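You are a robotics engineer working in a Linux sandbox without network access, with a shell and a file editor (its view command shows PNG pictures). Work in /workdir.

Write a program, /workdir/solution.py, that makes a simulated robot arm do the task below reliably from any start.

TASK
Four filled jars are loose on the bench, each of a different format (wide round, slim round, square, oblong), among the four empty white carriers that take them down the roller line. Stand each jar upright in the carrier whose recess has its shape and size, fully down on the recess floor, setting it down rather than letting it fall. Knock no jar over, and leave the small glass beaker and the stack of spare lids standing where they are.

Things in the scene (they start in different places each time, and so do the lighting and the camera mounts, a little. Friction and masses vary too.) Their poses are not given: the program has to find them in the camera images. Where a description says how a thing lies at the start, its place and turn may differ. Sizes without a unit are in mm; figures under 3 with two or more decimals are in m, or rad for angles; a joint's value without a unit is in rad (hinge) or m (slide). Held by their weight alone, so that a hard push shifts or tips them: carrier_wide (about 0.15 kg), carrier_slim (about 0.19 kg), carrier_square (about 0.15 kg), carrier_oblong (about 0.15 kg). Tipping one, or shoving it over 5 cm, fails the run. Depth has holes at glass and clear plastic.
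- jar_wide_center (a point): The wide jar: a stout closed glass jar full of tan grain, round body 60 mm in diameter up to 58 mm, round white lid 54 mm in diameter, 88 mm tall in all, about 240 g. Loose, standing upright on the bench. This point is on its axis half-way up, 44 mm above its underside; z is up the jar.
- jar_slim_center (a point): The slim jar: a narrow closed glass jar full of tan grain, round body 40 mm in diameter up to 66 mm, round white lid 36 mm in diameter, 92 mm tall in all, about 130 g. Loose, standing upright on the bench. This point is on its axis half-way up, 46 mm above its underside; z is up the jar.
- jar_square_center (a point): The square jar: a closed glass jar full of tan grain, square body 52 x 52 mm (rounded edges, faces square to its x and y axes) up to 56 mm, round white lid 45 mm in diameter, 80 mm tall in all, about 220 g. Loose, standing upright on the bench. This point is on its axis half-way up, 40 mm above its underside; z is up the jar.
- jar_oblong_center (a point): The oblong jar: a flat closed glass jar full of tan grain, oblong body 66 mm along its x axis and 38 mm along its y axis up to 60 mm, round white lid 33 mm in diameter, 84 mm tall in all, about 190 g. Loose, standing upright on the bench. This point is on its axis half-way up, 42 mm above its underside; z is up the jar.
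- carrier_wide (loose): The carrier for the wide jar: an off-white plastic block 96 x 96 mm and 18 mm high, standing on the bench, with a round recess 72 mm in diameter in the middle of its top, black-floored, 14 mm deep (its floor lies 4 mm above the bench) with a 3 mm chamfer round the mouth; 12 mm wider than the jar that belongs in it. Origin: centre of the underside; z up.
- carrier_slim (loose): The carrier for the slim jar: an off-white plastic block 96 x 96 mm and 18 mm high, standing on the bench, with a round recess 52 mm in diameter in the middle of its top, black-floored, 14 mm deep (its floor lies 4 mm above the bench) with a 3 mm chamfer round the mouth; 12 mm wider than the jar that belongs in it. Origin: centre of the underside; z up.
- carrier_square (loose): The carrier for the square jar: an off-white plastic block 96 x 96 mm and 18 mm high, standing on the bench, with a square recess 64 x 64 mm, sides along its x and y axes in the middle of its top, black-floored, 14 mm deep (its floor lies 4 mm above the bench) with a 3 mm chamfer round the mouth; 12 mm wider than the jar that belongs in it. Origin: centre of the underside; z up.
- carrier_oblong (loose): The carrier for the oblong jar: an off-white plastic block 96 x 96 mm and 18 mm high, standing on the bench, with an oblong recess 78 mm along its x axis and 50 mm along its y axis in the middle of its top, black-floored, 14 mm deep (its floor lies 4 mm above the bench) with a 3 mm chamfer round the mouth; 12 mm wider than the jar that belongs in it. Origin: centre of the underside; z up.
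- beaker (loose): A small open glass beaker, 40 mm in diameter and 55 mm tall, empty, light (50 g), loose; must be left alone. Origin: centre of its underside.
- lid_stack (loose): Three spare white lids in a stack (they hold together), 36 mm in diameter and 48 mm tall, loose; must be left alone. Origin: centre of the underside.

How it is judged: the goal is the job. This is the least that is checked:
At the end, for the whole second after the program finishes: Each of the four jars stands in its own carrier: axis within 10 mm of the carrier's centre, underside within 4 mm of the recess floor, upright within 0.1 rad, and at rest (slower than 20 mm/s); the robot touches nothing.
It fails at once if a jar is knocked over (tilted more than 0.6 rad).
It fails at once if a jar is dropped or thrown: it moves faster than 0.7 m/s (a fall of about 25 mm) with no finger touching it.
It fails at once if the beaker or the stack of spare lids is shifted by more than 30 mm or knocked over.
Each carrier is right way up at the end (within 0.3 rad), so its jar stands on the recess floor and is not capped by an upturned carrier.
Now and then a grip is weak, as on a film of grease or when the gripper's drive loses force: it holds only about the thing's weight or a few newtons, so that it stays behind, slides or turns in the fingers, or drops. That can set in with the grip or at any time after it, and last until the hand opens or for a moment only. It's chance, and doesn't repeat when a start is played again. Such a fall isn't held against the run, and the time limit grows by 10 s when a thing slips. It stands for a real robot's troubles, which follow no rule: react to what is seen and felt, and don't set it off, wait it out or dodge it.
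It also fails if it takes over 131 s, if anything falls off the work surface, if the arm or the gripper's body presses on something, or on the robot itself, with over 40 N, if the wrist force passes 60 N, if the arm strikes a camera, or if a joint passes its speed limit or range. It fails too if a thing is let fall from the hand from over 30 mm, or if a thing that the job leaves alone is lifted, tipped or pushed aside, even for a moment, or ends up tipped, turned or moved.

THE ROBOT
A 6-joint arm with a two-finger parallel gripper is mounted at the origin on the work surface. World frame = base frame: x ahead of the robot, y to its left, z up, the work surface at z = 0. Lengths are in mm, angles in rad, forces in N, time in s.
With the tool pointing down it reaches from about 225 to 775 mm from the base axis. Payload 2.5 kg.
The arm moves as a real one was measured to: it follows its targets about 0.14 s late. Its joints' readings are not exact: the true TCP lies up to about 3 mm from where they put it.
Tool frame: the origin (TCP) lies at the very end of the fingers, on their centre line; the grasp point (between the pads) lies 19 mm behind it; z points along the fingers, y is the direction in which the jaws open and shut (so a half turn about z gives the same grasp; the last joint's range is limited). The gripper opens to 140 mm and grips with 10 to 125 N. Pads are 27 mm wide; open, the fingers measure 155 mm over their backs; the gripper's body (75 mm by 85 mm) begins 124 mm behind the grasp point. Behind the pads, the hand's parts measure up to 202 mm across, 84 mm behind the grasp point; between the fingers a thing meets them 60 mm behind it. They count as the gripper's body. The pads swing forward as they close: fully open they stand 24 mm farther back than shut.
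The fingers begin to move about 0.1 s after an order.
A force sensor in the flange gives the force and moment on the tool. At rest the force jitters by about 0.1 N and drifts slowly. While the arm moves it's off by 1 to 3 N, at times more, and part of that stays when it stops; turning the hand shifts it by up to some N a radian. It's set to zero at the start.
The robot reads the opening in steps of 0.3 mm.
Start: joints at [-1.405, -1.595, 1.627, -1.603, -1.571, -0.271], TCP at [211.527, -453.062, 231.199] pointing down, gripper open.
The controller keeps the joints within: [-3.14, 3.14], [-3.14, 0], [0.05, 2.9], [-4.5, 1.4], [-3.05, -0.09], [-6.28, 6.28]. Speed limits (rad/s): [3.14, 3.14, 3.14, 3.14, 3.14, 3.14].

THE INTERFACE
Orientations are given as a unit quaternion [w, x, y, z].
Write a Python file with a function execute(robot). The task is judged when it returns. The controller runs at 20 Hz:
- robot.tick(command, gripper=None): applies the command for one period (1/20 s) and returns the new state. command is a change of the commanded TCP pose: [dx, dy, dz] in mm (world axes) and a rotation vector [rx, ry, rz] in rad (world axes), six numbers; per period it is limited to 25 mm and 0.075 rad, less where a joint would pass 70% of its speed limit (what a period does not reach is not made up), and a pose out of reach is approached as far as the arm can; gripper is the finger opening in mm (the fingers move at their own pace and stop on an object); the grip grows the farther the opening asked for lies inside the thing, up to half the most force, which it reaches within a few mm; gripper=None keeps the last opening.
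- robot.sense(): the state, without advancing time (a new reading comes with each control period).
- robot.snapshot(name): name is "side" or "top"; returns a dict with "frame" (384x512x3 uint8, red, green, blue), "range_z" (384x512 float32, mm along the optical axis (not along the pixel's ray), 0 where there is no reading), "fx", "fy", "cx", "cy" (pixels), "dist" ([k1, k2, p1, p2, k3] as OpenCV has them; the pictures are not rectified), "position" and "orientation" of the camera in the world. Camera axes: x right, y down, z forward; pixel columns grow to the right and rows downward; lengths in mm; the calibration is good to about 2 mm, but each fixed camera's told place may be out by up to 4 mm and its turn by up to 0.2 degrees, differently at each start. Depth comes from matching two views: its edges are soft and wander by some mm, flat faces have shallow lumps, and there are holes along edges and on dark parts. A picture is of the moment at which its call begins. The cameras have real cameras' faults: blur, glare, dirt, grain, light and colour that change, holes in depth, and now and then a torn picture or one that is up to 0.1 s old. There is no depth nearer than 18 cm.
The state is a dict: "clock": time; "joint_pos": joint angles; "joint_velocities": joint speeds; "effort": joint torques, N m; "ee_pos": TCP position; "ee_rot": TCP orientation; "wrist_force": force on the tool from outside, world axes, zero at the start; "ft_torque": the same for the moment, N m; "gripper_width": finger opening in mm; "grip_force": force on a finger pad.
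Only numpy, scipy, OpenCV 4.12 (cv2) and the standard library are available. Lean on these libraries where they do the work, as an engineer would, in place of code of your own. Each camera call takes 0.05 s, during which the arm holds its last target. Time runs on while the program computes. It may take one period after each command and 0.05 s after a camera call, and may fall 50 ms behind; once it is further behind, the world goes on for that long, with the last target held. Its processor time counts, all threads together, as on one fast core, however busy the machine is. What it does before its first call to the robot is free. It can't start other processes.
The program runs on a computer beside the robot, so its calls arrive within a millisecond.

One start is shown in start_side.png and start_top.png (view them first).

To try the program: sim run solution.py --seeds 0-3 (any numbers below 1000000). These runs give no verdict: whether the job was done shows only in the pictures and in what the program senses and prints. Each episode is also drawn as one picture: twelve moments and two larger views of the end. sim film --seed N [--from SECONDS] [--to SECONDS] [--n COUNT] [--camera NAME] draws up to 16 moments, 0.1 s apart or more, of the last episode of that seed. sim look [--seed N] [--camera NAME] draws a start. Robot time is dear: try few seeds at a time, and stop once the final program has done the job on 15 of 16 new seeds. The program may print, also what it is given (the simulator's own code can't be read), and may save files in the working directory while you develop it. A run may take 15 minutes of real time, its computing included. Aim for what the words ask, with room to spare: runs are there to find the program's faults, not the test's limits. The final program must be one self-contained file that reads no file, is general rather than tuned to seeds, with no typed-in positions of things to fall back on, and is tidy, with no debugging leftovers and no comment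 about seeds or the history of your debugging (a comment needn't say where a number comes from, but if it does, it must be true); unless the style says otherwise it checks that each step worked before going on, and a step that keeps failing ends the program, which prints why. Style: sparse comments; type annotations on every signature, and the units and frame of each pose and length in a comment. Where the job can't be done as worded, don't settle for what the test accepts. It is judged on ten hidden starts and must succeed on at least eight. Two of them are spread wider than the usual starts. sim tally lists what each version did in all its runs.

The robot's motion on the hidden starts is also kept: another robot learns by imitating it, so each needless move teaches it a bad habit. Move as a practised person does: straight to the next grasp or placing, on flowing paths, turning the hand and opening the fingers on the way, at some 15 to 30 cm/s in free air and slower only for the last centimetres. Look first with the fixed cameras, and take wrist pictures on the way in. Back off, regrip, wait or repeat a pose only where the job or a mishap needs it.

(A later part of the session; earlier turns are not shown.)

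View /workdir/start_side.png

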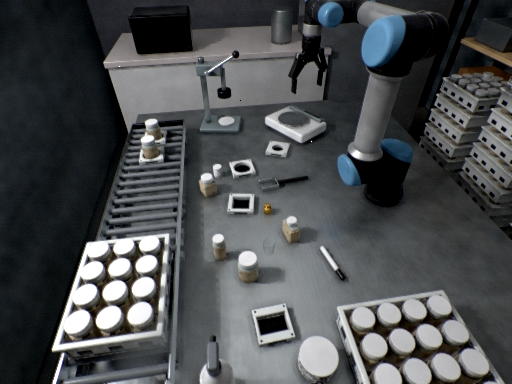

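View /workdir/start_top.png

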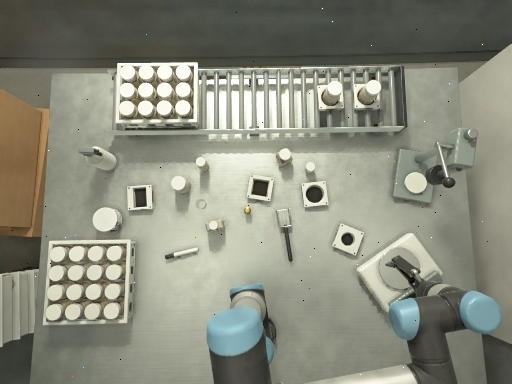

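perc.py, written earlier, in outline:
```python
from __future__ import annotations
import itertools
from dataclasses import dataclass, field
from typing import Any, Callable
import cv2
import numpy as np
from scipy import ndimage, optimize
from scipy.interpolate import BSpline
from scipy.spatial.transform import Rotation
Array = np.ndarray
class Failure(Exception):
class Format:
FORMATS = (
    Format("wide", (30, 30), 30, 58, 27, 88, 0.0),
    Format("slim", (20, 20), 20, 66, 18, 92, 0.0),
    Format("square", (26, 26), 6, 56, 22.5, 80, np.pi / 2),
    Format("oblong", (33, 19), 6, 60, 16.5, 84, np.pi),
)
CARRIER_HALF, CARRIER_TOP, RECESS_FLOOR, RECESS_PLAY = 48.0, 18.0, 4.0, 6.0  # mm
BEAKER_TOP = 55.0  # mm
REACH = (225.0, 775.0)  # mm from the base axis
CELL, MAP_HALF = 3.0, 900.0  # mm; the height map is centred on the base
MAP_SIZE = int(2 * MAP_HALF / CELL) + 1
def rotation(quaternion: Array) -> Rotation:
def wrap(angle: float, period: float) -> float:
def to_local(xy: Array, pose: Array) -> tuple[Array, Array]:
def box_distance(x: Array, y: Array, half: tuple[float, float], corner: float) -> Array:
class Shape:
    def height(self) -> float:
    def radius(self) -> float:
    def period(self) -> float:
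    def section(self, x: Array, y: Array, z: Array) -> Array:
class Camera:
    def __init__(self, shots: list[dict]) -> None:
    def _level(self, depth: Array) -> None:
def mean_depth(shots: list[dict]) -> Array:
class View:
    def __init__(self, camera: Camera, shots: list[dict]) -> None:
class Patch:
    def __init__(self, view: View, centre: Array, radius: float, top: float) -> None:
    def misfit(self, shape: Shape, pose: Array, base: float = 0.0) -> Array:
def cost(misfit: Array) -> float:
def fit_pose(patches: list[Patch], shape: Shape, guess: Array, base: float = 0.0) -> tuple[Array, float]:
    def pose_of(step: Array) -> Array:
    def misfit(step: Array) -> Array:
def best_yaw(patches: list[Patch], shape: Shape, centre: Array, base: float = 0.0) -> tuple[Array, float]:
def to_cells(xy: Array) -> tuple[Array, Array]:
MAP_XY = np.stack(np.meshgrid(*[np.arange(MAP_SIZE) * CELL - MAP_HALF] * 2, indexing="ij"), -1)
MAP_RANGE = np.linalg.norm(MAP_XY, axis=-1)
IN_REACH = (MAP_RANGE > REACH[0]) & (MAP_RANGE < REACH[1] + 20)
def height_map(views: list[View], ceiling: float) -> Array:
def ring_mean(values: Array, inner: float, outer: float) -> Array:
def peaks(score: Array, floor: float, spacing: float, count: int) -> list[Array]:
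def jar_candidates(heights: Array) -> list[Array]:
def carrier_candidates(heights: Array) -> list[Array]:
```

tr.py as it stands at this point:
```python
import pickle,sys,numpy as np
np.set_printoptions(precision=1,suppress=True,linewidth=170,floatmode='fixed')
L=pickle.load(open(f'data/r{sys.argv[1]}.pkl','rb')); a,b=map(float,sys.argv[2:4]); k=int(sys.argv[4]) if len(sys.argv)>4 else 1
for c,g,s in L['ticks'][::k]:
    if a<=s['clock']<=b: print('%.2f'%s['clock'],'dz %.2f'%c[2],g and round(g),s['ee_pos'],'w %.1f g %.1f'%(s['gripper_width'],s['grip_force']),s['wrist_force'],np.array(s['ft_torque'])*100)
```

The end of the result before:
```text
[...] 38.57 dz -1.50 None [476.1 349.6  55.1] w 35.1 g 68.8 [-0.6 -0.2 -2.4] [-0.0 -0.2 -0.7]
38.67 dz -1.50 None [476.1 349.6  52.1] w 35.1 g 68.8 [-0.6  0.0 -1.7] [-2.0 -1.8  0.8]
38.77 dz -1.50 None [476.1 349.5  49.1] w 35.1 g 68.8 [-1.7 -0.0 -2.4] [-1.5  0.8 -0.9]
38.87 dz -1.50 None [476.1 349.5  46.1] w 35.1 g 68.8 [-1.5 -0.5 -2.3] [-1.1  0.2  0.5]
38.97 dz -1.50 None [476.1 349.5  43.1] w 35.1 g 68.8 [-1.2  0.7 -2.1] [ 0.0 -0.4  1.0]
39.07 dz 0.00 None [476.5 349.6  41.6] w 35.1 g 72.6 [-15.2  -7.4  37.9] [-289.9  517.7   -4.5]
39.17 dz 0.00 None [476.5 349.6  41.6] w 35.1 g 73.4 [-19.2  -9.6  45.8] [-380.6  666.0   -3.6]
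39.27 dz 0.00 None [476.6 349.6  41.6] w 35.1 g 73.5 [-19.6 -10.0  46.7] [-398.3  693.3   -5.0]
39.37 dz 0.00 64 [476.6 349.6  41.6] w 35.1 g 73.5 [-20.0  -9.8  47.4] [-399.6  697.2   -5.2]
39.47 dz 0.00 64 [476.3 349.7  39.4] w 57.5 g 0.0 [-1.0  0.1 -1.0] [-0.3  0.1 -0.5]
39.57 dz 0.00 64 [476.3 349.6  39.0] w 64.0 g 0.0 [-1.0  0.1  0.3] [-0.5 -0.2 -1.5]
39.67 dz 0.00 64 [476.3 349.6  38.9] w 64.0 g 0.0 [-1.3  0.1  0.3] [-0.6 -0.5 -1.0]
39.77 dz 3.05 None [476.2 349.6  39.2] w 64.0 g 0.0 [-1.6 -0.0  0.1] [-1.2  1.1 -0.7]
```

```bash
cd /workdir; cat > t2.py <<'E'
import pickle
from perc import *
np.set_printoptions(precision=1,suppress=True,linewidth=150)
rows=[]
J=[Shape(f,True) for f in FORMATS];C=[Shape(f,False) for f in FORMATS]
for r in('0767','5410','8673','6380'):
    L=pickle.load(open(f'data/r{r}.pkl','rb')); sh=L['shots']
    cams={'top':Camera([x[2] for x in sh[:4]]),'side':Camera([x[2] for x in sh[4:8]])}
    views=[View(cams['top'],[x[2] for x in sh[:4]]),View(cams['side'],[x[2] for x in sh[4:8]])]
    H=height_map(views,150); cp=identify(views,carrier_candidates(H),C)
    ends=[View(cams[n],L['end'][n]) for n in cams]
    row=[];row2=[]
    for k in range(4):
        out=[]
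        for v0,v1 in zip(views,ends):
            c=fit_pose([Patch(v0,cp[k][:2],68,18)],C[k],cp[k])[0]
            p=Patch(v1,c[:2],J[k].radius,96)
            if len(p.z)>30:
                j,cc=fit_pose([p],J[k],c,4.); out.append(((j-c)*[1,1,57],round(cc,2),round(p.visible,2)))
        print(r,k,out)
        for o,rw in((0,row),(2,row2)):
          ss=sh[8+8*k+4+o:8+8*k+6+o]; n,st,x=ss[0]; v=View(cams[n],[s[2] for s in ss])
          pr=cv2.projectPoints(((st['ee_pos']+[0,0,40]-x['position'])@rotation(x['orientation']).as_matrix())[None],np.zeros(3),np.zeros(3),np.array([[x['fx'],0,x['cx']],[0,x['fy'],x['cy']],[0,0,1]]),x['dist'])[0].ravel().astype(int)
          w=np.s_[pr[1]-40:pr[1]+40,pr[0]-28:pr[0]+28]
          c=cv2.applyColorMap(np.clip((np.nan_to_num(v.z)+10)/210*255,0,255).astype(np.uint8),cv2.COLORMAP_TURBO); c[np.isnan(v.z)]=0
          rw+= [x['frame'][...,::-1][w],c[w]]
    rows+=[np.hstack(row2)]+([np.hstack(row)] if r=='0767' else [])
cv2.imwrite('pics/hand.png',cv2.resize(np.vstack(rows),None,fx=4,fy=4,interpolation=0))
E
python3 t2.py; python3 tr.py 6380 33.5 37.7 2
```

View /workdir/pics/hand.png

```text
0767 0 [(array([2.8, 1.9, 0. ]), 0.23, np.float64(0.89)), (array([4.1, 1.6, 0. ]), 0.23, np.float64(0.79))]
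0767 1 [(array([1.6, 1.6, 0. ]), 0.29, np.float64(0.82)), (array([4.2, 2. , 0. ]), 0.25, np.float64(0.79))]
0767 2 [(array([1.7, 1.5, 1. ]), 0.51, np.float64(0.89)), (array([2.5, 2.3, 2.3]), 0.31, np.float64(0.85))]
0767 3 [(array([ 1.1, -0.9,  4. ]), 1.06, np.float64(0.18)), (array([ 1.5,  1.4, -1.4]), 0.37, np.float64(0.76))]
5410 0 [(array([ -7.2, -39.2,   0. ]), 1.78, np.float64(0.86)), (array([ 0.3, -0.2,  0. ]), 3.41, np.float64(0.84))]
5410 1 [(array([3., 1., 0.]), 0.28, np.float64(0.83)), (array([3.4, 0.3, 0. ]), 0.29, np.float64(0.77))]
5410 2 [(array([ 3.1,  0.8, -1.9]), 0.69, np.float64(0.92)), (array([4.8, 2.2, 3.9]), 0.32, np.float64(0.83))]
5410 3 [(array([0.9, 1.4, 0.5]), 1.36, np.float64(0.16)), (array([1.6, 1.4, 1.4]), 0.3, np.float64(0.8))]
8673 0 [(array([1.4, 0.3, 0. ]), 0.33, np.float64(0.88))]
8673 1 [(array([ 2. , -1.9,  0. ]), 0.27, np.float64(0.86))]
8673 2 [(array([ 2. , -2.8,  1.1]), 0.54, np.float64(0.89)), (array([ 0.7, -1.5,  3.7]), 0.34, np.float64(0.8))]
8673 3 [(array([-0.7,  5.5,  1.1]), 0.26, np.float64(0.08)), (array([0. , 4. , 2.4]), 0.51, np.float64(0.72))]
6380 0 [(array([-3.3,  2.4,  0. ]), 0.25, np.float64(0.87)), (array([-5.7,  2.5,  0. ]), 0.22, np.float64(0.75))]
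6380 1 [(array([-0.3,  1.1,  0. ]), 0.3, np.float64(0.85)), (array([ 0.4, -0.8,  0. ]), 0.26, np.float64(0.79))]
6380 2 [(array([-0.2, -0.6,  1.6]), 0.68, np.float64(0.49)), (array([ 0.1, -0.7, -0.4]), 0.32, np.float64(0.81))]
6380 3 [(array([ 2. , -1.9,  1.6]), 0.4, np.float64(0.76))]
33.58 dz 0.00 21 [577.0 308.8  32.2] w 64.0 g 0.0 [1.4 4.5 0.5] [12.9 -5.8  0.4]
33.67 dz 0.00 21 [577.0 308.8  32.0] w 54.0 g 0.0 [1.6 4.4 0.1] [11.2 -5.6  1.1]
33.77 dz 0.00 21 [577.4 308.8  32.5] w 35.6 g 64.5 [ 2.0  5.3 -0.1] [18.4 -9.9  2.0]
33.88 dz 0.00 21 [577.3 308.8  32.4] w 35.6 g 65.0 [1.8 4.8 4.8] [ 3.9 -2.0 -0.1]
33.98 dz 0.00 21 [577.3 308.8  32.4] w 35.6 g 65.0 [1.6 4.6 5.1] [ 3.0 -2.0  1.4]
34.08 dz 0.00 21 [577.3 308.8  32.4] w 35.6 g 65.0 [1.8 4.5 4.8] [ 3.2 -3.4  2.0]
34.38 dz 0.65 None [577.2 308.8  32.3] w 37.3 g 21.7 [2.7 4.8 0.9] [ 20.5 -30.7   0.4]
34.48 dz 3.10 None [576.9 308.7  32.8] w 37.5 g 14.3 [ 1.2  4.5 -2.2] [  8.6 -12.3   1.2]
34.58 dz 5.29 None [576.8 308.7  36.7] w 37.5 g 13.0 [ 2.5  4.3 -1.2] [ 6.3 -9.3 -1.3]
34.67 dz 7.24 None [576.7 308.7  44.9] w 35.1 g 68.8 [ 1.8  4.6 -3.5] [12.9 -7.2  0.8]
34.77 dz 8.93 None [576.8 308.7  57.2] w 35.1 g 68.8 [ 0.3  4.6 -4.3] [10.3 -3.7 -0.4]
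34.88 dz 10.37 None [576.9 308.7  73.2] w 35.1 g 68.8 [ 1.6  2.9 -3.4] [11.0 -6.8  0.8]
34.98 dz 11.57 None [577.0 308.8  92.3] w 35.1 g 68.8 [ 2.3  2.9 -3.3] [12.6 -6.6 -0.1]
35.08 dz 9.56 None [577.1 308.7 114.1] w 35.1 g 68.8 [ 1.8  4.6 -1.5] [19.8 -5.9 -0.4]
35.17 dz 0.00 None [579.2 304.4 133.5] w 35.1 g 68.8 [0.4 7.5 0.6] [60.0  8.3  2.4]
35.27 dz 0.00 None [585.3 286.5 140.2] w 35.1 g 68.8 [ 0.8  5.1 -2.6] [24.8  1.2  0.9]
35.38 dz 0.00 None [593.6 262.7 141.4] w 35.1 g 68.8 [-0.4  3.8 -2.1] [16.7 -5.4  2.8]
35.48 dz 0.00 None [602.6 237.1 141.7] w 35.1 g 68.8 [ 0.6  5.4 -1.4] [14.5 -3.5  2.6]
35.58 dz 0.00 None [611.8 211.3 141.8] w 35.1 g 68.9 [ 1.5  6.7 -3.5] [14.0 -6.0  1.8]
35.67 dz 0.00 None [620.8 185.7 141.8] w 35.1 g 68.9 [ 2.9  6.3 -2.6] [14.2 -5.0  1.8]
35.77 dz 0.00 None [629.6 160.9 141.8] w 35.1 g 68.9 [ 3.4  6.8 -2.0] [12.0 -7.9  3.0]
35.88 dz -11.00 None [637.7 138.3 140.9] w 35.1 g 68.9 [ 2.5  1.5 -1.1] [-19.0 -15.3   1.4]
35.98 dz -9.68 None [642.1 126.3 130.5] w 35.1 g 68.9 [ 3.5  1.8 -1.0] [-10.1 -19.0   2.0]
36.08 dz -8.12 None [642.8 123.4 112.7] w 35.1 g 68.9 [ 3.2  5.1 -1.9] [  9.8 -12.5   2.4]
36.17 dz -6.30 None [642.8 122.8  95.5] w 35.1 g 68.9 [ 2.9  4.8 -2.0] [ 11.6 -10.1   2.3]
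36.27 dz -4.22 None [642.7 122.7  81.2] w 35.1 g 68.9 [ 3.6  4.7 -1.0] [ 13.0 -10.4   0.9]
36.38 dz -1.90 None [642.7 122.7  70.7] w 35.1 g 68.9 [ 2.6  5.3 -1.5] [14.5 -9.8  1.9]
36.48 dz 0.00 None [642.6 122.7  64.5] w 35.1 g 68.9 [ 2.7  5.3 -1.5] [13.8 -8.5  2.4]
36.58 dz 0.00 None [642.6 122.7  62.3] w 35.1 g 68.9 [ 2.3  5.2 -1.9] [15.2 -7.5  2.4]
36.88 dz -1.50 None [642.8 122.7  61.7] w 35.1 g 68.9 [ 2.4  5.1 -2.1] [15.5 -5.7  2.4]
36.98 dz -1.50 None [642.8 122.7  60.6] w 35.1 g 68.9 [ 3.3  5.3 -1.4] [15.6 -8.4  3.0]
37.08 dz -1.50 None [642.8 122.7  58.0] w 35.1 g 68.9 [ 3.2  5.5 -2.8] [14.2 -7.8  4.8]
37.17 dz -1.50 None [642.8 122.7  55.1] w 35.1 g 68.9 [ 2.4  5.0 -2.7] [14.0 -9.5  2.5]
37.27 dz -1.50 None [642.8 122.7  52.1] w 35.1 g 68.9 [ 1.5  5.7 -1.7] [14.2 -7.8  1.3]
37.38 dz -1.50 None [642.8 122.7  49.1] w 35.1 g 68.9 [ 3.1  5.3 -2.2] [16.5 -7.4  1.3]
37.48 dz -1.50 None [642.8 122.7  46.1] w 35.1 g 68.9 [ 2.9  5.2 -2.1] [ 13.4 -10.6   3.0]
37.58 dz -1.50 None [642.8 122.7  43.1] w 35.1 g 68.9 [ 2.7  5.7 -2.3] [15.2 -8.9  2.7]
37.67 dz -0.60 None [642.9 122.7  41.2] w 35.1 g 71.5 [-10.5   4.8  25.8] [ -1.3 425.8  -0.1]
```

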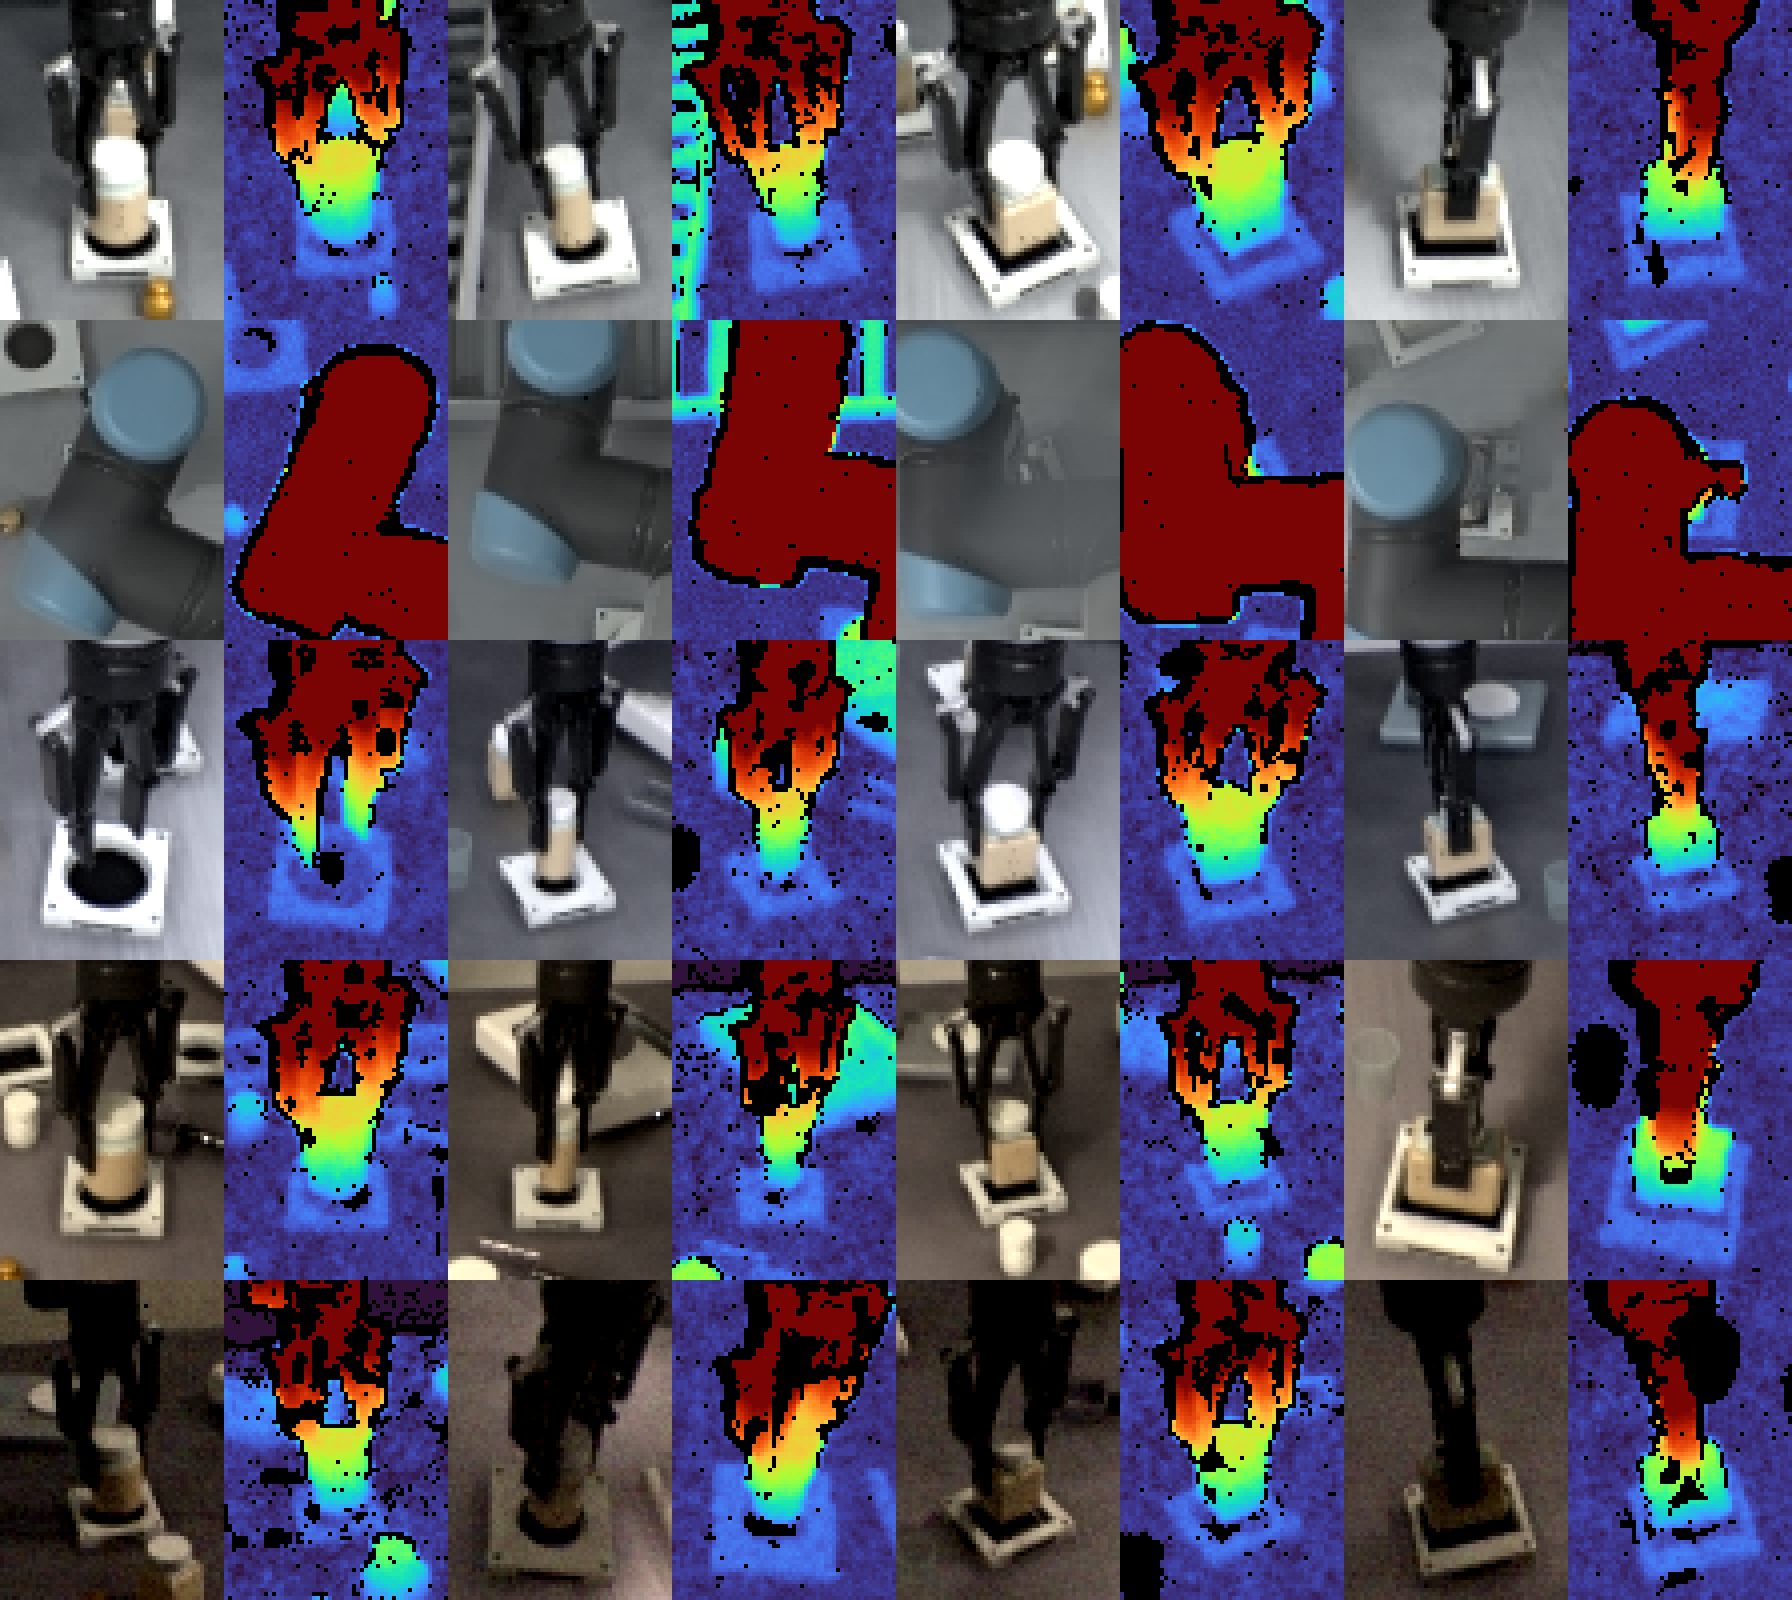

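```bash
cd /workdir; sed -n '1,/^def execute/p' base.py | head -n -1 > exp.py; cat >> exp.py <<'E'
def execute(robot):
    np.set_printoptions(precision=1,suppress=True,linewidth=170)
    d={n:[robot.snapshot(n) for _ in range(4)] for n in('top','side')}
    views=[View(Camera(d[n]),d[n]) for n in d]; H=height_map(views,150)
    J=[Shape(f,True) for f in FORMATS]
    jp=identify(views,jar_candidates(H),J)
    s=robot.sense(); m=rotation(s['ee_rot']).as_matrix(); st={'c':np.r_[s['ee_pos'],np.arctan2(m[1,0],m[0,0])]}
    for k in (1,2,0):
        f,j=FORMATS[k],jp[k]
        c0=st['c']; y=c0[3]+(wrap(j[2]-c0[3],f.period) if f.period else 0); z=32; w=2*f.half[1]
        follow(robot,st,[c0,[*c0[:2],max(c0[2],125),c0[3]],[*j[:2],125,y],[*j[:2],z,y]],280,w+26)
        wait(robot,3); wait(robot,6,2*f.lid-12)
        follow(robot,st,[st['c'],st['c']+[0,0,8,0]],100); wait(robot,2)
        w0=robot.sense()['gripper_width']; print(f.name,w0,robot.sense()['grip_force'])
        for e in (-4,-2,-1,0,1,1.5):
            o=[]
            for _ in range(4): s=robot.tick(np.zeros(6),w0+e); o+=[s['grip_force']]
            print(e,np.array(o),s['gripper_width'])
            if s['grip_force']<27: break
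        o=[]
        for _ in range(10): s=robot.tick([0,0,-1.5,0,0,0]); st['c'][2]-=1.5; o.append([s['ee_pos'][2],s['wrist_force'][2],np.linalg.norm(s['wrist_force']),s['grip_force']])
        print(np.array(o).T); wait(robot,5,w+26)
E
cat perc.py exp.py > dev.py; sim run dev.py --seeds 5
```

```text
seed 5: ran (19.25 s, 0.2 s of it while the program computed)
  peaks (forces smoothed over 0.04 s; joint_speed as a share of its limit): {'wrist_N': 57.51, 'joint_speed': 0.29}
  printed:
    slim 37.26 61.39307862147689
    -4 [61.4 61.4 61.4 61.4] 37.26
    -2 [61.4 61.4 61.4 61.4] 37.26
    -1 [61.4 61.4 61.4 61.4] 37.26
    0 [61.4 61.4 51.  50.8] 37.8
    1 [50.8 50.8 30.8 30.3] 38.61
    1.5 [30.3 30.3 21.3 21. ] 38.879999999999995
    [[39.9 39.6 38.7 37.5 36.1 34.7 33.2 31.9 31.6 30.9]
     [-1.4 -1.  -0.7 -1.3 -0.9 -0.6 -0.8 26.4 45.1 49.3]
     [ 2.   1.4  1.3  2.3  0.9  0.9  1.2 27.  46.  50.4]
     [21.  21.  21.1 21.1 21.1 21.1 21.1 23.1 24.3 24.8]]
    square 49.410000000000004 62.54297375679016
    -4 [57.5 51.9 67.  67. ] 49.410000000000004
    -2 [67. 67. 67. 67.] 49.410000000000004
    -1 [67. 67. 67. 67.] 49.410000000000004
    0 [67.  67.  53.8 53.5] 49.95
    1 [53.5 53.5 33.5 33. ] 50.76
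    1.5 [33.  33.  22.9 22.6] 51.03
    [[39.7 39.4 38.6 37.4 36.  34.6 33.1 32.  31.8 31.5]
     [-2.5 -1.4 -2.3 -2.6 -1.9 -1.4 -2.  21.6 30.4 40.5]
     [ 3.4  3.   3.3  3.3  3.   2.5  2.6 21.7 30.9 41.4]
     [22.6 22.6 22.6 22.6 22.6 22.6 22.6 24.6 25.1 25.6]]
    wide 56.97 62.790958487894386
    -4 [62.8 62.8 62.8 62.8] 56.97
    -2 [62.8 62.8 62.8 62.8] 56.97
    -1 [62.8 62.8 62.5 62.5] 56.97
    0 [62.5 62.5 51.6 51.3] 57.51
    1 [51.3 51.3 33.9 33.5] 58.32
    1.5 [33.5 33.5 25.3 25.1] 58.59
    [[39.8 39.4 38.6 37.4 36.  34.6 33.1 32.1 31.8 31.4]
     [-2.4 -2.  -2.4 -2.1 -2.7 -2.4 -1.8 26.1 37.2 54.5]
     [ 3.   2.7  2.8  2.4  3.1  3.   2.3 26.5 37.8 55.5]
     [25.1 25.1 25.1 25.1 25.1 25.1 25.1 27.  27.5 28.8]]
seed 5 drawn, picture: /workdir/pics/film_21_5.png
1 run
```

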